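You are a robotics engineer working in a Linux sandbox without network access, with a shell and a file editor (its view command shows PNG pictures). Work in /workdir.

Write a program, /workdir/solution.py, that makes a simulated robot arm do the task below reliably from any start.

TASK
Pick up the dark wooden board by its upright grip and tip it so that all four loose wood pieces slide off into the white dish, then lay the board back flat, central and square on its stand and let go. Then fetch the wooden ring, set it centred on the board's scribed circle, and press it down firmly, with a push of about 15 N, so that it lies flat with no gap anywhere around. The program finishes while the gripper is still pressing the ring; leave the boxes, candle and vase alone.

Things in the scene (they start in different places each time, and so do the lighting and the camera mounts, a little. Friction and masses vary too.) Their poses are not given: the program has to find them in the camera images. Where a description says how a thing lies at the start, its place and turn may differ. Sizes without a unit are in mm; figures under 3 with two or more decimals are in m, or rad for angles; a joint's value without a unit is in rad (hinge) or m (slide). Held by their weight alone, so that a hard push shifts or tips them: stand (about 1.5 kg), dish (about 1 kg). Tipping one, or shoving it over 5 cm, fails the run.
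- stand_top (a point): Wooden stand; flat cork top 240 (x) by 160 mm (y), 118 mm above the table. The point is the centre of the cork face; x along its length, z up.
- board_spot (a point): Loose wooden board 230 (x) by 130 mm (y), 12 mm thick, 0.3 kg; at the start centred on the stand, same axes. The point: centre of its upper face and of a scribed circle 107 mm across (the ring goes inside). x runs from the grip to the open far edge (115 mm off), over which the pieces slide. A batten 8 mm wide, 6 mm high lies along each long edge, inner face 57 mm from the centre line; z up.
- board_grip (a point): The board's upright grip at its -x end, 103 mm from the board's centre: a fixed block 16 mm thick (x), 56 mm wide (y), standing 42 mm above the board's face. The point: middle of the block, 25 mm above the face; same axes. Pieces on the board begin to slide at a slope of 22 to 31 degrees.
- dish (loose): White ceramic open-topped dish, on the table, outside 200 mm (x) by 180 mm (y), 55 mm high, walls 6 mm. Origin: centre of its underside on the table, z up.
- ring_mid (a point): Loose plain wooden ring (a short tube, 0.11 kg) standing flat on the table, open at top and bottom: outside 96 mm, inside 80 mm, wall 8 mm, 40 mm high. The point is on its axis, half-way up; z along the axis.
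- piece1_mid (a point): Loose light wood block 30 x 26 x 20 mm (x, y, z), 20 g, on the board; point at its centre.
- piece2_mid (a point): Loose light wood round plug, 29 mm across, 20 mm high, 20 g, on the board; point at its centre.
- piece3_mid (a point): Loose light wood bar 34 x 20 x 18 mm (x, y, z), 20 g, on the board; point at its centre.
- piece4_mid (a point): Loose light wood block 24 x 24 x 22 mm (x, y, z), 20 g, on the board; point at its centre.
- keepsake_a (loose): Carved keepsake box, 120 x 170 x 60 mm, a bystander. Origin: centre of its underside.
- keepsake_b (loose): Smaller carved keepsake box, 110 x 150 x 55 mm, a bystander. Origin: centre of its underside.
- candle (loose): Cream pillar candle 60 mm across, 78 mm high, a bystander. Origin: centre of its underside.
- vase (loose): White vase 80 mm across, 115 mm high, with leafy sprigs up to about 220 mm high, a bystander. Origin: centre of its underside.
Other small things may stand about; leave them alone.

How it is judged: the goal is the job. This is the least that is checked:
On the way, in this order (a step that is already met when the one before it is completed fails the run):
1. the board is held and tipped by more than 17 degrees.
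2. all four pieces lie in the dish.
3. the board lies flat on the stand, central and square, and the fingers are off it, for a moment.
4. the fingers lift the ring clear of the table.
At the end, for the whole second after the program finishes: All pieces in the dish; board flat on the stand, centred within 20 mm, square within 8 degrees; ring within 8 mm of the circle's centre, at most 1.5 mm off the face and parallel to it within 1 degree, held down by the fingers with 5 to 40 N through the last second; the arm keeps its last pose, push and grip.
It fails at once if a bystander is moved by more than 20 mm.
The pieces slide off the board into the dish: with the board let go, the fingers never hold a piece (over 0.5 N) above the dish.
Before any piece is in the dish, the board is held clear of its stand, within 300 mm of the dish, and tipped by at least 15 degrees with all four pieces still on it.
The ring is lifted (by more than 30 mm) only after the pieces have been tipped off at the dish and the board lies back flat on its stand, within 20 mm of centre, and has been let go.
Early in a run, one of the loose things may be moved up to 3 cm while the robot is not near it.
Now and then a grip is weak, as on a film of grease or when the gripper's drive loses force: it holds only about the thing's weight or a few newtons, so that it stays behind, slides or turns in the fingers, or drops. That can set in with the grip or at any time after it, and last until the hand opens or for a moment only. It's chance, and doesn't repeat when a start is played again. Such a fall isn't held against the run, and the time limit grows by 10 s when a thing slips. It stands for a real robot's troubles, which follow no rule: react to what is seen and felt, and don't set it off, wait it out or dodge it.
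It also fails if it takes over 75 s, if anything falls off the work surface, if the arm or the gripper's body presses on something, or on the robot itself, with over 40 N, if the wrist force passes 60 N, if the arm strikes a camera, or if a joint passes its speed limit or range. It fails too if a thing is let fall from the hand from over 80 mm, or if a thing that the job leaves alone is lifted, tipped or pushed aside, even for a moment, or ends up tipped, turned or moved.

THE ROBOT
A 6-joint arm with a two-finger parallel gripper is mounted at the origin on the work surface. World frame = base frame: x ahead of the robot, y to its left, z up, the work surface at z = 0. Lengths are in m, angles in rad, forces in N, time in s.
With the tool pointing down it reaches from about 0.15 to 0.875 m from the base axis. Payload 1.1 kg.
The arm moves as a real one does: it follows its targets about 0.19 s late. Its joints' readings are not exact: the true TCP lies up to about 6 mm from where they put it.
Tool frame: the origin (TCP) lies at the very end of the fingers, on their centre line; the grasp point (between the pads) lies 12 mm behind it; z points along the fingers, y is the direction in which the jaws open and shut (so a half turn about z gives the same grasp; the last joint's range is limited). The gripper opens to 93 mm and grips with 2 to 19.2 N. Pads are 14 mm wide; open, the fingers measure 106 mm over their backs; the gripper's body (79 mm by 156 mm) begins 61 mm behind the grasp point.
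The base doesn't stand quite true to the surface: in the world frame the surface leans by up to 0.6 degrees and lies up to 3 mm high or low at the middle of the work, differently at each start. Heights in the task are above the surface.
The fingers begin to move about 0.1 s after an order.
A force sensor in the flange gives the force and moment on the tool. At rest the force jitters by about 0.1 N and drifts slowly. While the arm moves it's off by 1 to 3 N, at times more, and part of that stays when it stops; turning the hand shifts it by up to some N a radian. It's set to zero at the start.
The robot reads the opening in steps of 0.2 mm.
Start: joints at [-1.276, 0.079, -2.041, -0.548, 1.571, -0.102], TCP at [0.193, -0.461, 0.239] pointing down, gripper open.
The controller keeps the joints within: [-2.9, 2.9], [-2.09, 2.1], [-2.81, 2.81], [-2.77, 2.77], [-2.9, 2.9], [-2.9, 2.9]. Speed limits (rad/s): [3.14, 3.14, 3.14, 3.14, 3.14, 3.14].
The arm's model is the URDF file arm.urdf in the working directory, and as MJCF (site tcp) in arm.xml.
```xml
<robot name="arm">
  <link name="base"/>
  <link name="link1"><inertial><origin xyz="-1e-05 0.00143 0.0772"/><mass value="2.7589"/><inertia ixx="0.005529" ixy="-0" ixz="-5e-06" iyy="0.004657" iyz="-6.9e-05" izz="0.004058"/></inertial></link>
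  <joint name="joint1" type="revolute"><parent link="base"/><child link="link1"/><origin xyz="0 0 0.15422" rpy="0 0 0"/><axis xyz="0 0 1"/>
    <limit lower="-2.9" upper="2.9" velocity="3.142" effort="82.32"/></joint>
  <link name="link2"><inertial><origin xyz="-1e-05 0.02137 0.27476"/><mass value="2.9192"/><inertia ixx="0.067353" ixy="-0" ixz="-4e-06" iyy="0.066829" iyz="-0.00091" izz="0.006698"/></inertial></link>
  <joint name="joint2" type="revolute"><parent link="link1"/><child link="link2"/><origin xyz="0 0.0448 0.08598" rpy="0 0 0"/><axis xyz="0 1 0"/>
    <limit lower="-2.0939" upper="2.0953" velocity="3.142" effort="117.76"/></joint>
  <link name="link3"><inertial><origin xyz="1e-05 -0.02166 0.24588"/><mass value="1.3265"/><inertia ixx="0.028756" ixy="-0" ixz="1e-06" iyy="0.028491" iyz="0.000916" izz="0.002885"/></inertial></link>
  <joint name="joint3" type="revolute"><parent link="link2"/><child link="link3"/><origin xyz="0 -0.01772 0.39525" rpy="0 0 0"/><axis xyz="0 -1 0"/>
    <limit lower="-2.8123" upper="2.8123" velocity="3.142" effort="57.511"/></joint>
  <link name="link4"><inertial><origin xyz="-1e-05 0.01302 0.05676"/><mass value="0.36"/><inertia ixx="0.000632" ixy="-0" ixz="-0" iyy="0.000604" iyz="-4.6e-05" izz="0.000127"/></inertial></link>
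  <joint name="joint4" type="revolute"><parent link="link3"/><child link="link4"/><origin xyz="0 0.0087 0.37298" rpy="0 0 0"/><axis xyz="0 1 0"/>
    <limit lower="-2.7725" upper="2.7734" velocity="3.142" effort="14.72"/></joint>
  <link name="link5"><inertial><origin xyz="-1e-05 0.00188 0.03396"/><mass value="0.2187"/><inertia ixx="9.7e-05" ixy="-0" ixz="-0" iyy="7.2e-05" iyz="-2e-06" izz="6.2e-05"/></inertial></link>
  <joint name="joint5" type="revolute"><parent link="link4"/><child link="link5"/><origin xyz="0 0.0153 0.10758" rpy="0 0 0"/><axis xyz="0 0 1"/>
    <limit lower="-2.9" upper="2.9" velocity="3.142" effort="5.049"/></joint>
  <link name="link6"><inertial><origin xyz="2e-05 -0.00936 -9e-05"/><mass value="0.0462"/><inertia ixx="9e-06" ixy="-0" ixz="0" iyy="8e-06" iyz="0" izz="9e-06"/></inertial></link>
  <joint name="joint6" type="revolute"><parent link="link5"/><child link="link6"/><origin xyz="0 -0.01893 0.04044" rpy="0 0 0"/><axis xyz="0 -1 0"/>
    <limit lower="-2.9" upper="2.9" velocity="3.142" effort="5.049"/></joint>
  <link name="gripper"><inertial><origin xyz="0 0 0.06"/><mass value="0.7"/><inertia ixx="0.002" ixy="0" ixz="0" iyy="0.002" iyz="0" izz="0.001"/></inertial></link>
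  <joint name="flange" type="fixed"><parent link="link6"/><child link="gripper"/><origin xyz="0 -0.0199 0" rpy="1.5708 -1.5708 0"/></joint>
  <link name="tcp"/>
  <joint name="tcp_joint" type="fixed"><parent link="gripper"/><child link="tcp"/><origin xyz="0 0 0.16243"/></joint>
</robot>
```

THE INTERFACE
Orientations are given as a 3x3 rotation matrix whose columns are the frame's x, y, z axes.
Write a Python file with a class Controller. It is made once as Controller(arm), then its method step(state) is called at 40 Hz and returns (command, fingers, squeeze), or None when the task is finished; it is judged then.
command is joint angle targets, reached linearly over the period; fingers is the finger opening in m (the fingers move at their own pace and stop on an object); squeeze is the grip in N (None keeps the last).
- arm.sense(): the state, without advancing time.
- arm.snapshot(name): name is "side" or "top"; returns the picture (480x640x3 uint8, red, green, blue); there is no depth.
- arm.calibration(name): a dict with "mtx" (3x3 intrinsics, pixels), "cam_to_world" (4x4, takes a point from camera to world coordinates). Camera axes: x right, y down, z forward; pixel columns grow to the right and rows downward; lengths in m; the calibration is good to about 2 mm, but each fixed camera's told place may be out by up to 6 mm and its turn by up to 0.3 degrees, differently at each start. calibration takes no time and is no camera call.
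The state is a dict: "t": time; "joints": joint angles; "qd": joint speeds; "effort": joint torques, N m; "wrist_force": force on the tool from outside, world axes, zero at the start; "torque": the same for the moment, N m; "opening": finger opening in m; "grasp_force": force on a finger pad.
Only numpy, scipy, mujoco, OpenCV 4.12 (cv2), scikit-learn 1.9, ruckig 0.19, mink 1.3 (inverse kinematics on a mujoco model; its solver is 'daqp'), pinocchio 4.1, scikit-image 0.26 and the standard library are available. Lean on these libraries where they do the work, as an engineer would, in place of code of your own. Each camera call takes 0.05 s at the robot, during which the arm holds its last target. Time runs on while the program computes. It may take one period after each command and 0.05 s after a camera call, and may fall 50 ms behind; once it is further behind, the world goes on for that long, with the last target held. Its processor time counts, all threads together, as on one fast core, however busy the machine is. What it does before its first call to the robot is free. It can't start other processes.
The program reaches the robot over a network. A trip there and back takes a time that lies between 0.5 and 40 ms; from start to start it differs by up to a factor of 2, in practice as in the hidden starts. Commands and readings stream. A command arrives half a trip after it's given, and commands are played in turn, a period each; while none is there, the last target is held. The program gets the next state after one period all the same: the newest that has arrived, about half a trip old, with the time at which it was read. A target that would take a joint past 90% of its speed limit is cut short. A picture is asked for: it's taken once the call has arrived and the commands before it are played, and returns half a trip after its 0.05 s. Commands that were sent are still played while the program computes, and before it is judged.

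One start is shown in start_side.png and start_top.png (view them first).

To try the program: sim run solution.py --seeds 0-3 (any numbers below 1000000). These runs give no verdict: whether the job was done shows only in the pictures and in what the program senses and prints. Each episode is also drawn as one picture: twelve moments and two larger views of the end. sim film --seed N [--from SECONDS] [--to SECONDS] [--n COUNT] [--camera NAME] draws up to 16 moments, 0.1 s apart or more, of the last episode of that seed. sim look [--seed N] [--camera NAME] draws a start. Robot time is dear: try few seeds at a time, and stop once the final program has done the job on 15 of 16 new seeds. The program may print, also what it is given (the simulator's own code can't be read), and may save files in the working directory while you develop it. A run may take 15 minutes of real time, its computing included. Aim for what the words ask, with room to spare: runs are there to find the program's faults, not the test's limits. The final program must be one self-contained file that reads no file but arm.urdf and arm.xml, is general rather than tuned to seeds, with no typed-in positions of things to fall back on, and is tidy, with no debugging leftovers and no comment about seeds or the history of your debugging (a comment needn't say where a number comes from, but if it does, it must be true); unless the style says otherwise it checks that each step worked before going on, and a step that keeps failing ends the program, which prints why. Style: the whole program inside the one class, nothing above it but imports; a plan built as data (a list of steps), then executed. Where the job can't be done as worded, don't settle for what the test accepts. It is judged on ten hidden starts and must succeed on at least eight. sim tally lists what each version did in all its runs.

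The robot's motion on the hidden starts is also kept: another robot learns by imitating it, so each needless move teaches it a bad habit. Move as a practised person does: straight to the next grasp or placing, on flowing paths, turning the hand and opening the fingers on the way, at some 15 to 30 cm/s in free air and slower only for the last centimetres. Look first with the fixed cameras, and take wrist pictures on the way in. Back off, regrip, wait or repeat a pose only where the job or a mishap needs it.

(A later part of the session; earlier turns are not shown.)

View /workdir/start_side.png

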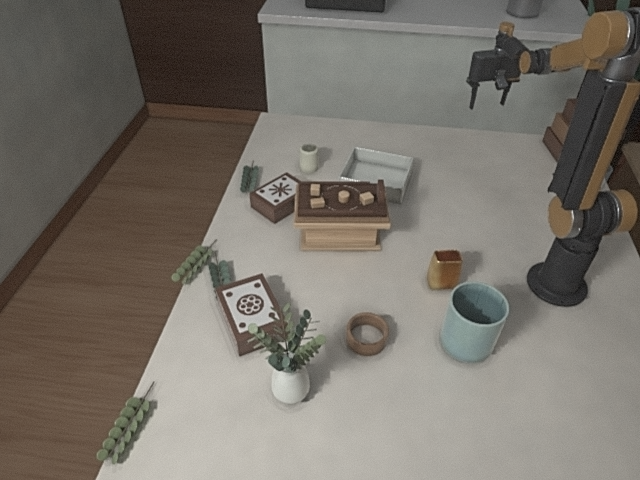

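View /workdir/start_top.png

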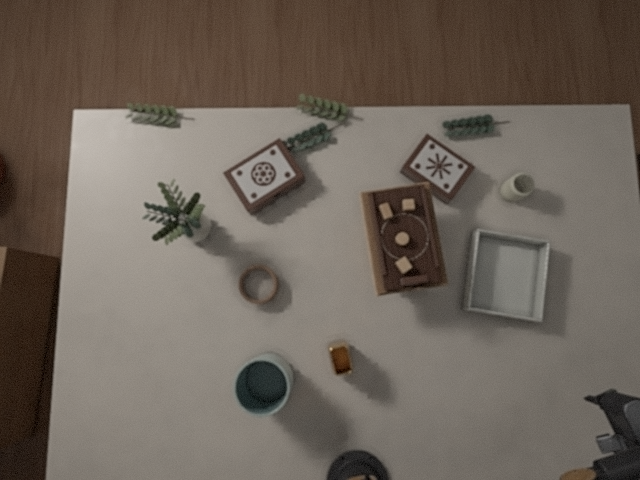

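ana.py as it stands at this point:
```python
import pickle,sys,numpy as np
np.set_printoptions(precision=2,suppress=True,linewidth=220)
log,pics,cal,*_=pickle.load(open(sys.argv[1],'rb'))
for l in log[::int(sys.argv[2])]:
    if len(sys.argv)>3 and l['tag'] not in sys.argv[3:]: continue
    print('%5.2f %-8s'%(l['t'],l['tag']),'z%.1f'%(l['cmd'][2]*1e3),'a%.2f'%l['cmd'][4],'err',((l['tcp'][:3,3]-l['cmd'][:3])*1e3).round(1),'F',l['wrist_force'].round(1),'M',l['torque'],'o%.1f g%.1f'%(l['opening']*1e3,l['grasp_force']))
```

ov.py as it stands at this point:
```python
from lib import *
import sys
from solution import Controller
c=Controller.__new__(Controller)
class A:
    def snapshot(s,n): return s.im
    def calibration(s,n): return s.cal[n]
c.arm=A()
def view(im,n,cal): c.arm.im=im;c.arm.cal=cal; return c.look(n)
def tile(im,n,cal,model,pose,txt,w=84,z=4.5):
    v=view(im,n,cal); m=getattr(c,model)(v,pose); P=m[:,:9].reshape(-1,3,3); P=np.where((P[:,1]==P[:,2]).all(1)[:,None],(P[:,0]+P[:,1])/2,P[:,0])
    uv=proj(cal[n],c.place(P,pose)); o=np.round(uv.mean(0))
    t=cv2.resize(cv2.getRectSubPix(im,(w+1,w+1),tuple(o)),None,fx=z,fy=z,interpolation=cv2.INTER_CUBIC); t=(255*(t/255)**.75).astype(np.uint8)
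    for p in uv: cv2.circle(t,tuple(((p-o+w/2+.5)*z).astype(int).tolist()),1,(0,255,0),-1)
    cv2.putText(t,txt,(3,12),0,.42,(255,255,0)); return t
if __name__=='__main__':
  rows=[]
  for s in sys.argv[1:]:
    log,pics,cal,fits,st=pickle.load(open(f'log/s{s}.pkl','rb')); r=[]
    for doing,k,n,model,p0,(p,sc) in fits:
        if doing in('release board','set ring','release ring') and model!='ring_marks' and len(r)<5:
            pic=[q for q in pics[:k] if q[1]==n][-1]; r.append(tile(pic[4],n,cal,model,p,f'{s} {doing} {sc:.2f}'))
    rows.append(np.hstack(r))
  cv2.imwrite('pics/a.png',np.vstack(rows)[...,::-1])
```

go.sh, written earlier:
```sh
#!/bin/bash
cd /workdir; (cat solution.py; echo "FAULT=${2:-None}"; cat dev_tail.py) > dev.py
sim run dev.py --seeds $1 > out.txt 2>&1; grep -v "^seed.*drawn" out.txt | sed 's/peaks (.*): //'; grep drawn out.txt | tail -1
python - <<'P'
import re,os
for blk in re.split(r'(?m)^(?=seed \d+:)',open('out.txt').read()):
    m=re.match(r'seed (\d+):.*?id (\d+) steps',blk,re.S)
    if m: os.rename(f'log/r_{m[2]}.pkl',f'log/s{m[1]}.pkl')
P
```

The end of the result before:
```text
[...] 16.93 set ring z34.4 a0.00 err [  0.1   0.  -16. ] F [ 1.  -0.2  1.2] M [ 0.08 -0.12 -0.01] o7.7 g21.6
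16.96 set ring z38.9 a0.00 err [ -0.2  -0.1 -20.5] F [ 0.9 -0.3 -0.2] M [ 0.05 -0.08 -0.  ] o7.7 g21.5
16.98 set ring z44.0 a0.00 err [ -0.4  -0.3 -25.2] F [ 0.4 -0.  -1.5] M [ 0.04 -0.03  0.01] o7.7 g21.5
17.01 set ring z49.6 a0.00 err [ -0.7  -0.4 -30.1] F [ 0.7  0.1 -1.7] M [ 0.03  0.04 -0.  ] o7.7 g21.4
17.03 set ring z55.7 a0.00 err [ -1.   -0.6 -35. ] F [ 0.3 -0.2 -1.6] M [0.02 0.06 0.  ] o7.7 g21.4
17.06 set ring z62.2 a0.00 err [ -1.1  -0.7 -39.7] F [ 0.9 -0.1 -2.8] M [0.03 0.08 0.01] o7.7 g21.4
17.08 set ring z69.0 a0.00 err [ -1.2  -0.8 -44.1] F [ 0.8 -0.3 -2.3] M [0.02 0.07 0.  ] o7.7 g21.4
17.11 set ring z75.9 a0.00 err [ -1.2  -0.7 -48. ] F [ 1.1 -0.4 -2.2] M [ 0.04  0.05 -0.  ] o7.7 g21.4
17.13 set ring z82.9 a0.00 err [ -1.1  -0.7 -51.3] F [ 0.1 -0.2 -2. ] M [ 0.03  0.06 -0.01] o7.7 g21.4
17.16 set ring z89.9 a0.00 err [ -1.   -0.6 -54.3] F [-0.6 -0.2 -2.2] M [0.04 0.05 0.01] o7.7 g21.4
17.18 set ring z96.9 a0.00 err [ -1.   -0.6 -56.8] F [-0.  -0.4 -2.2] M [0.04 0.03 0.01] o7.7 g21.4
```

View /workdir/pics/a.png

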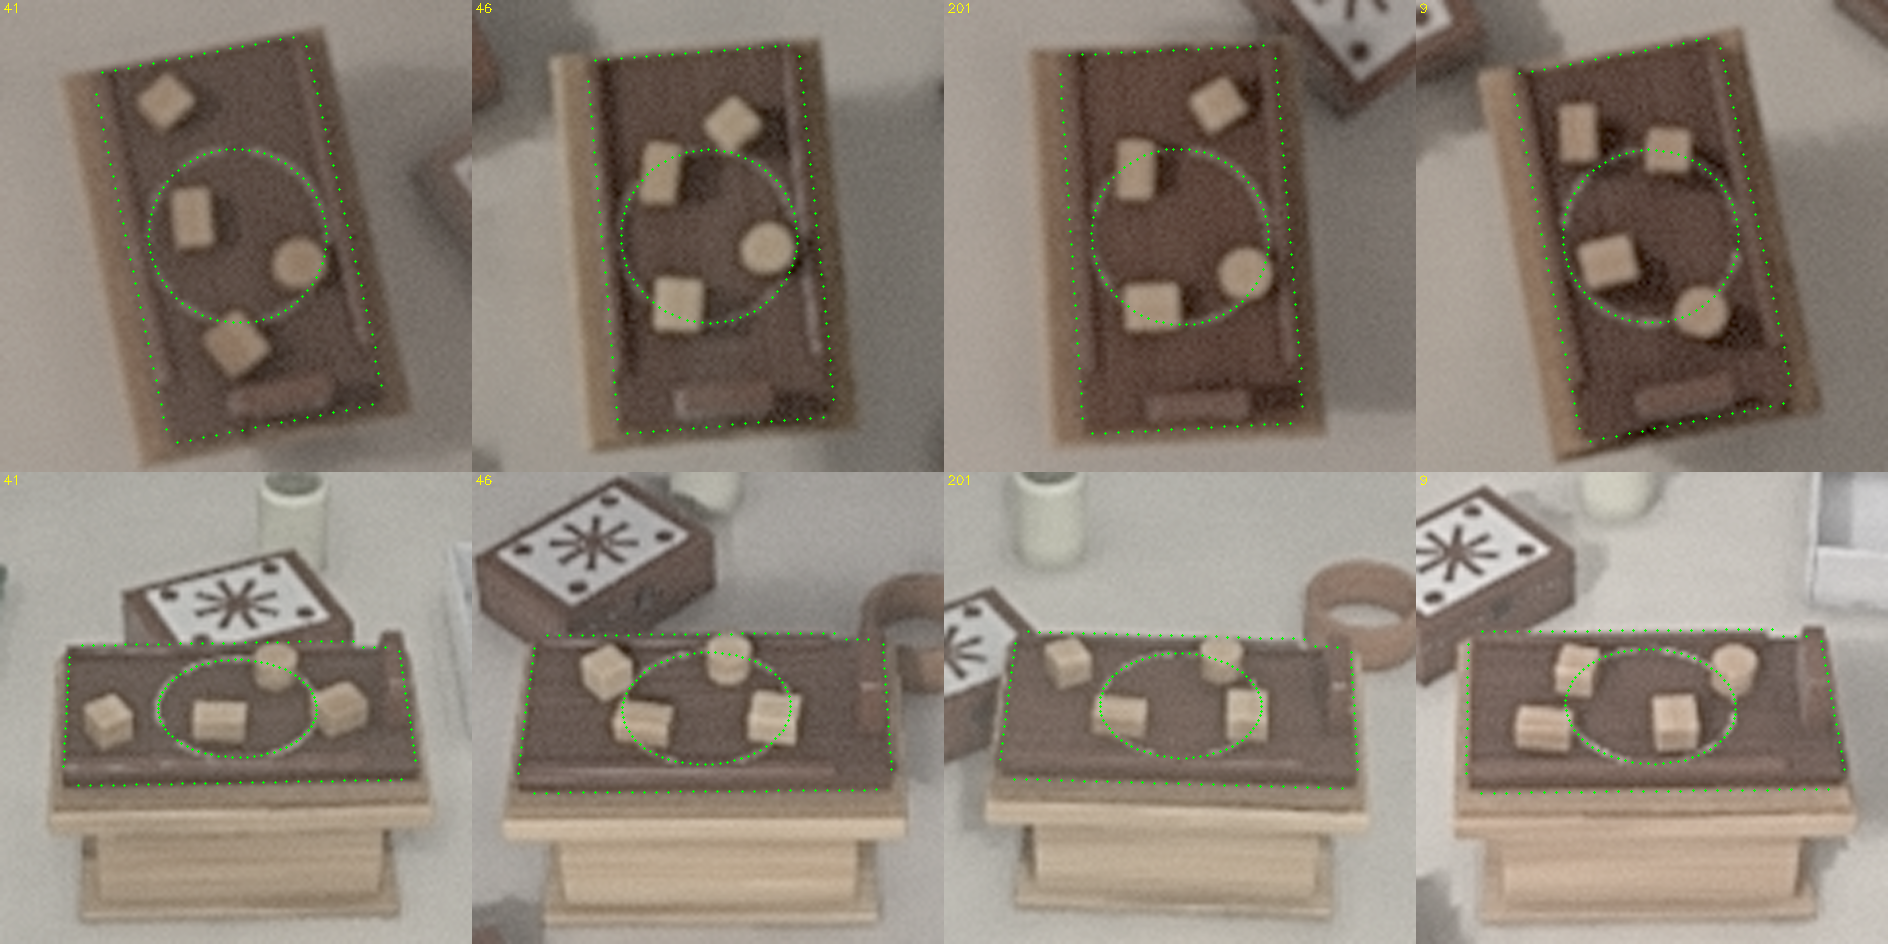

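```bash
cd /workdir; ./go.sh 200 "('set ring',0.02,99,-0.0088)"; python ana.py log/s200.pkl 3 'grip ring' 'set ring' | awk '$1>16.6 && $1<20.5'
cat > t8.py <<'E'
from ov import *
import glob,re
def dm(view,pose):
    p,n=c.rectangle(.097,.087,.055)
    return np.vstack([c.marks(p,.006*n,0,.1,line=True),c.marks(p-.003*n,-.003*n,0,.1)])
old=c.dish_marks
for s in sorted(int(re.search(r's(\d+)',f)[1]) for f in glob.glob('data/s*.pkl')):
    d=load(s); cal={n:d['c'+n] for n in('top','side')}; top=view(d['top'][0],'top',cal)
    c.dish_marks=old; a,sa=c.find_dish(top); c.dish_marks=dm; b,sb=c.find_dish(top)
    t,st=c.fit(top,dm,b+[.02,-.02,0,0],.036,.25); f=max(c.fit(top,dm,b+o,.036,.25)[1] for o in([.1,0,0,0],[0,.1,0,0],[0,-.1,0,0],[-.1,.1,0,0]))
    print(s,'%.2f %.2f d%.0f trk%.0f false %.2f'%(sa,sb,np.linalg.norm((a-b)[:2])*1e3,np.linalg.norm((t-b)[:2])*1e3,f),end=' | ')
    if s==35: cv2.imwrite('pics/a.png',np.hstack([tile(d['top'][0],'top',cal,'dish_marks',b,'35',140,4),tile(d['side'][0],'side',cal,'dish_marks',b,'35',140,4)])[...,::-1])
E
python t8.py
```

View /workdir/pics/a.png

```text
seed 200: ran (35.88 s, 0.12 s of it while the program computed)
  {'wrist_N': 46.0, 'joint_speed': 0.33}
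  printed:
    The board lies 1.7 mm and 0.4 degrees off.
    16.9 s, set ring: the ring slips
     WEAK set ring 16.88 4.8
    19.2 s, grip ring: the fingers hit something
     off set ring [-2.6 -5.6]
     off release ring [1.9 0.4]
    The ring lies 1.9 mm from the circle's centre.
     off press ring [2.6 0. ]
    The ring lies 2.6 mm from the circle's centre.
    The push is 15.3 N, 1 mm from the middle of the jaws.
    Done after 34.4 s.
    id 4070058 steps {'survey': 0.0, 'grip board': 0.3, 'lift board': 4.2, 'pour': 5.0, 'lay board': 9.7, 'release board': 12.8, 'check dish': 13.0, 'grip ring': 13.2, 'set ring': 16.7, 'release ring': 28.4, 'press ring': 28.5}
1 run
seed 200 drawn, picture: /workdir/pics/film_100_200.png
16.65 grip ring z18.0 a0.00 err [0.  0.1 0.4] F [0.7 0.6 0.5] M [ 0.16 -0.08  0.07] o8.5 g17.8
16.73 set ring z18.1 a0.00 err [0.1 0.  0.3] F [ 0.1 -0.8  1.2] M [-0.    0.02 -0.03] o7.9 g21.6
16.80 set ring z20.3 a0.00 err [ 0.1  0.  -2. ] F [-0.3 -0.9  1.5] M [-0.05  0.09 -0.02] o7.9 g21.6
16.88 set ring z24.3 a0.00 err [ 0.1  0.  -5.9] F [ 0.6 -0.8  0.9] M [ 0.   -0.   -0.02] o8.2 g4.8
16.95 set ring z24.1 a0.00 err [-0.1 -0.2 -5.7] F [ 1.1 -0.4  0.3] M [ 0.02 -0.06  0.  ] o8.7 g0.2
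17.02 set ring z23.0 a0.00 err [-0.3 -0.2 -3. ] F [ 0.5 -0.  -0.2] M [ 0.02 -0.02  0.  ] o8.8 g0.0
17.10 set ring z21.8 a0.00 err [-0.1  0.   0.2] F [ 0.2 -0.4 -0.2] M [ 0.02  0.04 -0.01] o8.8 g0.1
17.18 set ring z20.6 a0.00 err [0.1 0.1 2.1] F [ 0.2 -0.4 -0.4] M [0.02 0.04 0.01] o8.8 g0.1
17.25 set ring z19.4 a0.00 err [0.  0.1 3.2] F [ 0.6 -0.2 -0.6] M [0.04 0.01 0.01] o8.8 g0.1
17.32 set ring z18.2 a0.00 err [0.2 0.2 4.3] F [ 0.  -0.3  0.4] M [ 0.01  0.08 -0.  ] o8.8 g0.3
17.40 set ring z17.0 a0.00 err [0.3 0.3 4.6] F [-0.3 -0.3  0.4] M [ 0.03  0.05 -0.01] o8.8 g0.2
17.48 set ring z15.8 a0.00 err [0.2 0.2 4.4] F [ 0.5 -0.   0.1] M [-0.   -0.04  0.01] o8.8 g0.2
17.55 set ring z14.6 a0.00 err [0.  0.1 4.1] F [ 0.5 -0.1  0.2] M [ 0.01 -0.07  0.01] o8.8 g0.2
17.62 set ring z13.4 a0.00 err [-0.1 -0.   3.8] F [0.7 0.1 0.3] M [-0.01 -0.07 -0.01] o8.8 g0.2
17.70 set ring z12.2 a0.00 err [-0.3 -0.1  3.6] F [ 1.3 -0.9  0.9] M [ 0.   -0.1  -0.01] o8.8 g0.2
17.77 set ring z11.0 a0.00 err [-0.4 -0.2  3.5] F [ 1.1 -0.1  0.1] M [ 0.02 -0.07  0.01] o8.8 g0.2
17.85 set ring z9.8 a0.00 err [-0.5 -0.3  3.4] F [ 0.5 -0.2 -0.2] M [ 0.02 -0.06 -0.01] o8.8 g0.2
17.93 set ring z8.6 a0.00 err [-0.5 -0.2  3.3] F [ 1.  -0.3  0.1] M [ 0.04 -0.04 -0.01] o8.8 g0.1
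18.00 set ring z7.4 a0.00 err [-0.4 -0.2  3.3] F [ 0.7 -0.1 -0.3] M [ 0.03 -0.   -0.01] o8.8 g0.1
18.07 set ring z6.2 a0.00 err [-0.4 -0.2  3.3] F [ 0.4 -1.  -0.4] M [ 0.03  0.   -0.02] o8.8 g0.0
18.15 set ring z5.0 a0.00 err [-0.3 -0.1  3.4] F [ 0.1 -0.7 -0.6] M [ 0.02  0.02 -0.02] o8.8 g0.0
18.23 set ring z3.8 a0.00 err [-0.3 -0.1  3.4] F [ 0.3 -0.6  0.1] M [ 0.01  0.02 -0.01] o8.8 g0.0
18.30 set ring z2.6 a0.00 err [-0.2 -0.   3.5] F [-0.1 -0.5  0.4] M [ 0.03  0.05 -0.02] o8.8 g0.2
18.38 set ring z1.4 a0.00 err [-0.2  0.   3.6] F [-0.3 -0.6  0.4] M [0.03 0.09 0.01] o8.8 g0.2
18.45 set ring z0.2 a0.00 err [-0.1  0.   3.6] F [ 0.2 -0.7  0.5] M [ 0.03  0.09 -0.01] o8.8 g0.2
18.52 set ring z-1.0 a0.00 err [-0.1  0.   3.6] F [-0.2 -1.1  0.3] M [ 0.02  0.08 -0.  ] o8.8 g0.2
18.60 set ring z-1.9 a0.00 err [-0.1  0.1  3.4] F [-0.6 -0.6  0.4] M [ 0.02  0.09 -0.01] o8.8 g0.2
18.68 set ring z-2.0 a0.00 err [-0.1  0.1  2.2] F [-0.1 -0.3  0.2] M [ 0.04  0.07 -0.01] o8.8 g0.2
18.75 set ring z-2.0 a0.00 err [-0.1  0.   1.1] F [ 0.2 -0.   0.3] M [0.02 0.05 0.01] o8.8 g0.1
18.82 set ring z-2.0 a0.00 err [-0.1  0.1  0.6] F [-2.4 -1.9  5. ] M [-0.32  0.45 -0.01] o8.8 g2.6
18.90 set ring z-2.0 a0.00 err [-0.   0.1  0.6] F [-2.8 -2.4  4.9] M [-0.41  0.57 -0.02] o8.8 g2.5
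18.98 set ring z-2.0 a0.00 err [-0.   0.1  0.5] F [-3.4 -3.3  6.3] M [-0.52  0.71 -0.02] o8.8 g3.1
19.05 set ring z-2.0 a0.00 err [-0.6  0.8  0.5] F [-9.9 -1.8 10. ] M [-0.27  1.71 -0.02] o15.2 g4.9
19.12 set ring z-2.0 a0.00 err [-1.5  1.9  0.6] F [-14.5  -1.7  14.4] M [-0.24  2.44 -0.04] o33.5 g7.3
19.20 grip ring z-1.9 a0.00 err [-3.8  2.3  0.2] F [-31.7  -9.   34.6] M [-1.72  4.95 -0.22] o41.6 g17.6
19.27 grip ring z-1.3 a0.00 err [-4.6  2.3 -0.2] F [-30.9 -10.   33. ] M [-1.8   4.81 -0.24] o43.3 g16.6
19.35 grip ring z2.2 a0.00 err [-4.8  2.3 -3.8] F [-30.2  -9.9  31.9] M [-1.78  4.78 -0.24] o43.6 g16.3
19.43 grip ring z10.6 a0.00 err [ -4.9   2.3 -12.1] F [-26.1  -6.6  26. ] M [-1.24  4.16 -0.18] o43.6 g13.2
19.50 grip ring z24.1 a0.00 err [ -2.6   1.  -24.6] F [ 1.  -0.4 -0.4] M [-0.01 -0.04  0.  ] o43.9 g0.0
19.57 grip ring z42.4 a0.00 err [ -1.6   0.3 -39.4] F [ 0.3 -0.5 -1.2] M [ 0.02  0.03 -0.03] o43.9 g0.0
19.65 grip ring z63.1 a0.00 err [ -0.6   0.3 -51.1] F [-0.3  0.3 -0.1] M [ 0.02  0.   -0.01] o43.9 g0.0
19.73 grip ring z84.1 a0.00 err [  0.1   0.5 -58.3] F [-0.2  0.4 -1.1] M [0.02 0.   0.  ] o43.9 g0.0
19.80 grip ring z105.1 a0.00 err [  0.3   0.6 -62.1] F [ 0.1 -0.6 -1. ] M [0.02 0.01 0.  ] o43.9 g0.0
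19.88 grip ring z126.1 a0.00 err [ -0.    0.4 -64.2] F [-0.1 -0.  -0.4] M [0.01 0.02 0.01] o43.9 g0.0
19.95 grip ring z147.1 a0.00 err [  0.2   0.5 -64.8] F [-0.2  0.2 -0.1] M [0.02 0.   0.01] o43.9 g0.0
20.02 grip ring z168.1 a0.00 err [  0.4   0.7 -65. ] F [0.4 0.3 0.2] M [0.02 0.02 0.  ] o43.9 g0.0
20.10 grip ring z188.2 a0.00 err [  0.5   0.9 -64.2] F [-0.8  1.2 -0.2] M [0.03 0.02 0.02] o43.9 g0.0
20.18 grip ring z204.8 a0.00 err [  1.3   3.  -59.8] F [ 0.2 -0.7  0.3] M [0.02 0.02 0.02] o43.9 g0.0
20.25 grip ring z216.4 a0.00 err [  3.5   9.4 -50.7] F [-0.  -0.8 -0.5] M [ 0.02  0.   -0.01] o43.9 g0.0
20.32 grip ring z222.9 a0.00 err [  6.9  19.7 -38.2] F [ 0.6  0.2 -0.2] M [0.05 0.01 0.01] o43.9 g0.0
20.40 grip ring z224.9 a0.00 err [ 11.   32.2 -24.5] F [0.2 0.8 0.3] M [0.05 0.01 0.01] o43.9 g0.0
20.48 grip ring z225.0 a0.00 err [ 15.5  44.6 -12.6] F [0.8 1.3 1.8] M [ 0.07 -0.    0.02] o43.9 g0.0
0 0.70 0.77 d1 trk0 false 0.23 | 1 0.70 0.76 d0 trk0 false 0.25 | 2 0.64 0.67 d0 trk0 false 0.24 | 3 0.29 0.56 d0 trk0 false 0.23 | 4 0.59 0.71 d0 trk0 false 0.23 | 5 0.46 0.62 d0 trk0 false 0.26 | 6 0.37 0.60 d0 trk0 false 0.27 | 7 0.47 0.63 d0 trk0 false 0.25 | 8 0.69 0.74 d0 trk0 false 0.25 | 9 0.60 0.68 d0 trk0 false 0.26 | 10 0.48 0.65 d0 trk0 false 0.29 | 11 0.49 0.66 d0 trk0 false 0.27 | 12 0.60 0.71 d0 trk0 false 0.26 | 13 0.50 0.62 d0 trk0 false 0.22 | 14 0.60 0.70 d0 trk0 false 0.26 | 15 0.34 0.57 d0 trk0 false 0.22 | 30 0.61 0.71 d0 trk0 false 0.25 | 31 0.50 0.67 d0 trk0 false 0.33 | 32 0.71 0.74 d0 trk0 false 0.35 | 33 0.51 0.67 d0 trk0 false 0.33 | 34 0.39 0.60 d0 trk0 false 0.29 | 35 0.13 0.45 d0 trk0 false 0.17 | 36 0.55 0.63 d0 trk0 false 0.25 | 37 0.55 0.57 d0 trk0 false 0.18 | 38 0.40 0.59 d0 trk0 false 0.27 | 39 0.59 0.69 d0 trk0 false 0.28 | 40 0.58 0.65 d0 trk0 false 0.38 | 41 0.56 0.67 d1 trk0 false 0.31 | 42 0.59 0.64 d0 trk0 false 0.25 | 43 0.57 0.69 d0 trk0 false 0.27 | 44 0.60 0.69 d1 trk0 false 0.24 | 45 0.41 0.63 d0 trk0 false 0.26 | 46 0.51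 0.68 d0 trk0 false 0.28 | 47 0.72 0.78 d0 trk0 false 0.26 | 48 0.55 0.65 d1 trk0 false 0.22 | 49 0.51 0.60 d1 trk0 false 0.20 | 201 0.54 0.68 d0 trk0 false 0.25 | 206 0.60 0.66 d0 trk0 false 0.33 |
```

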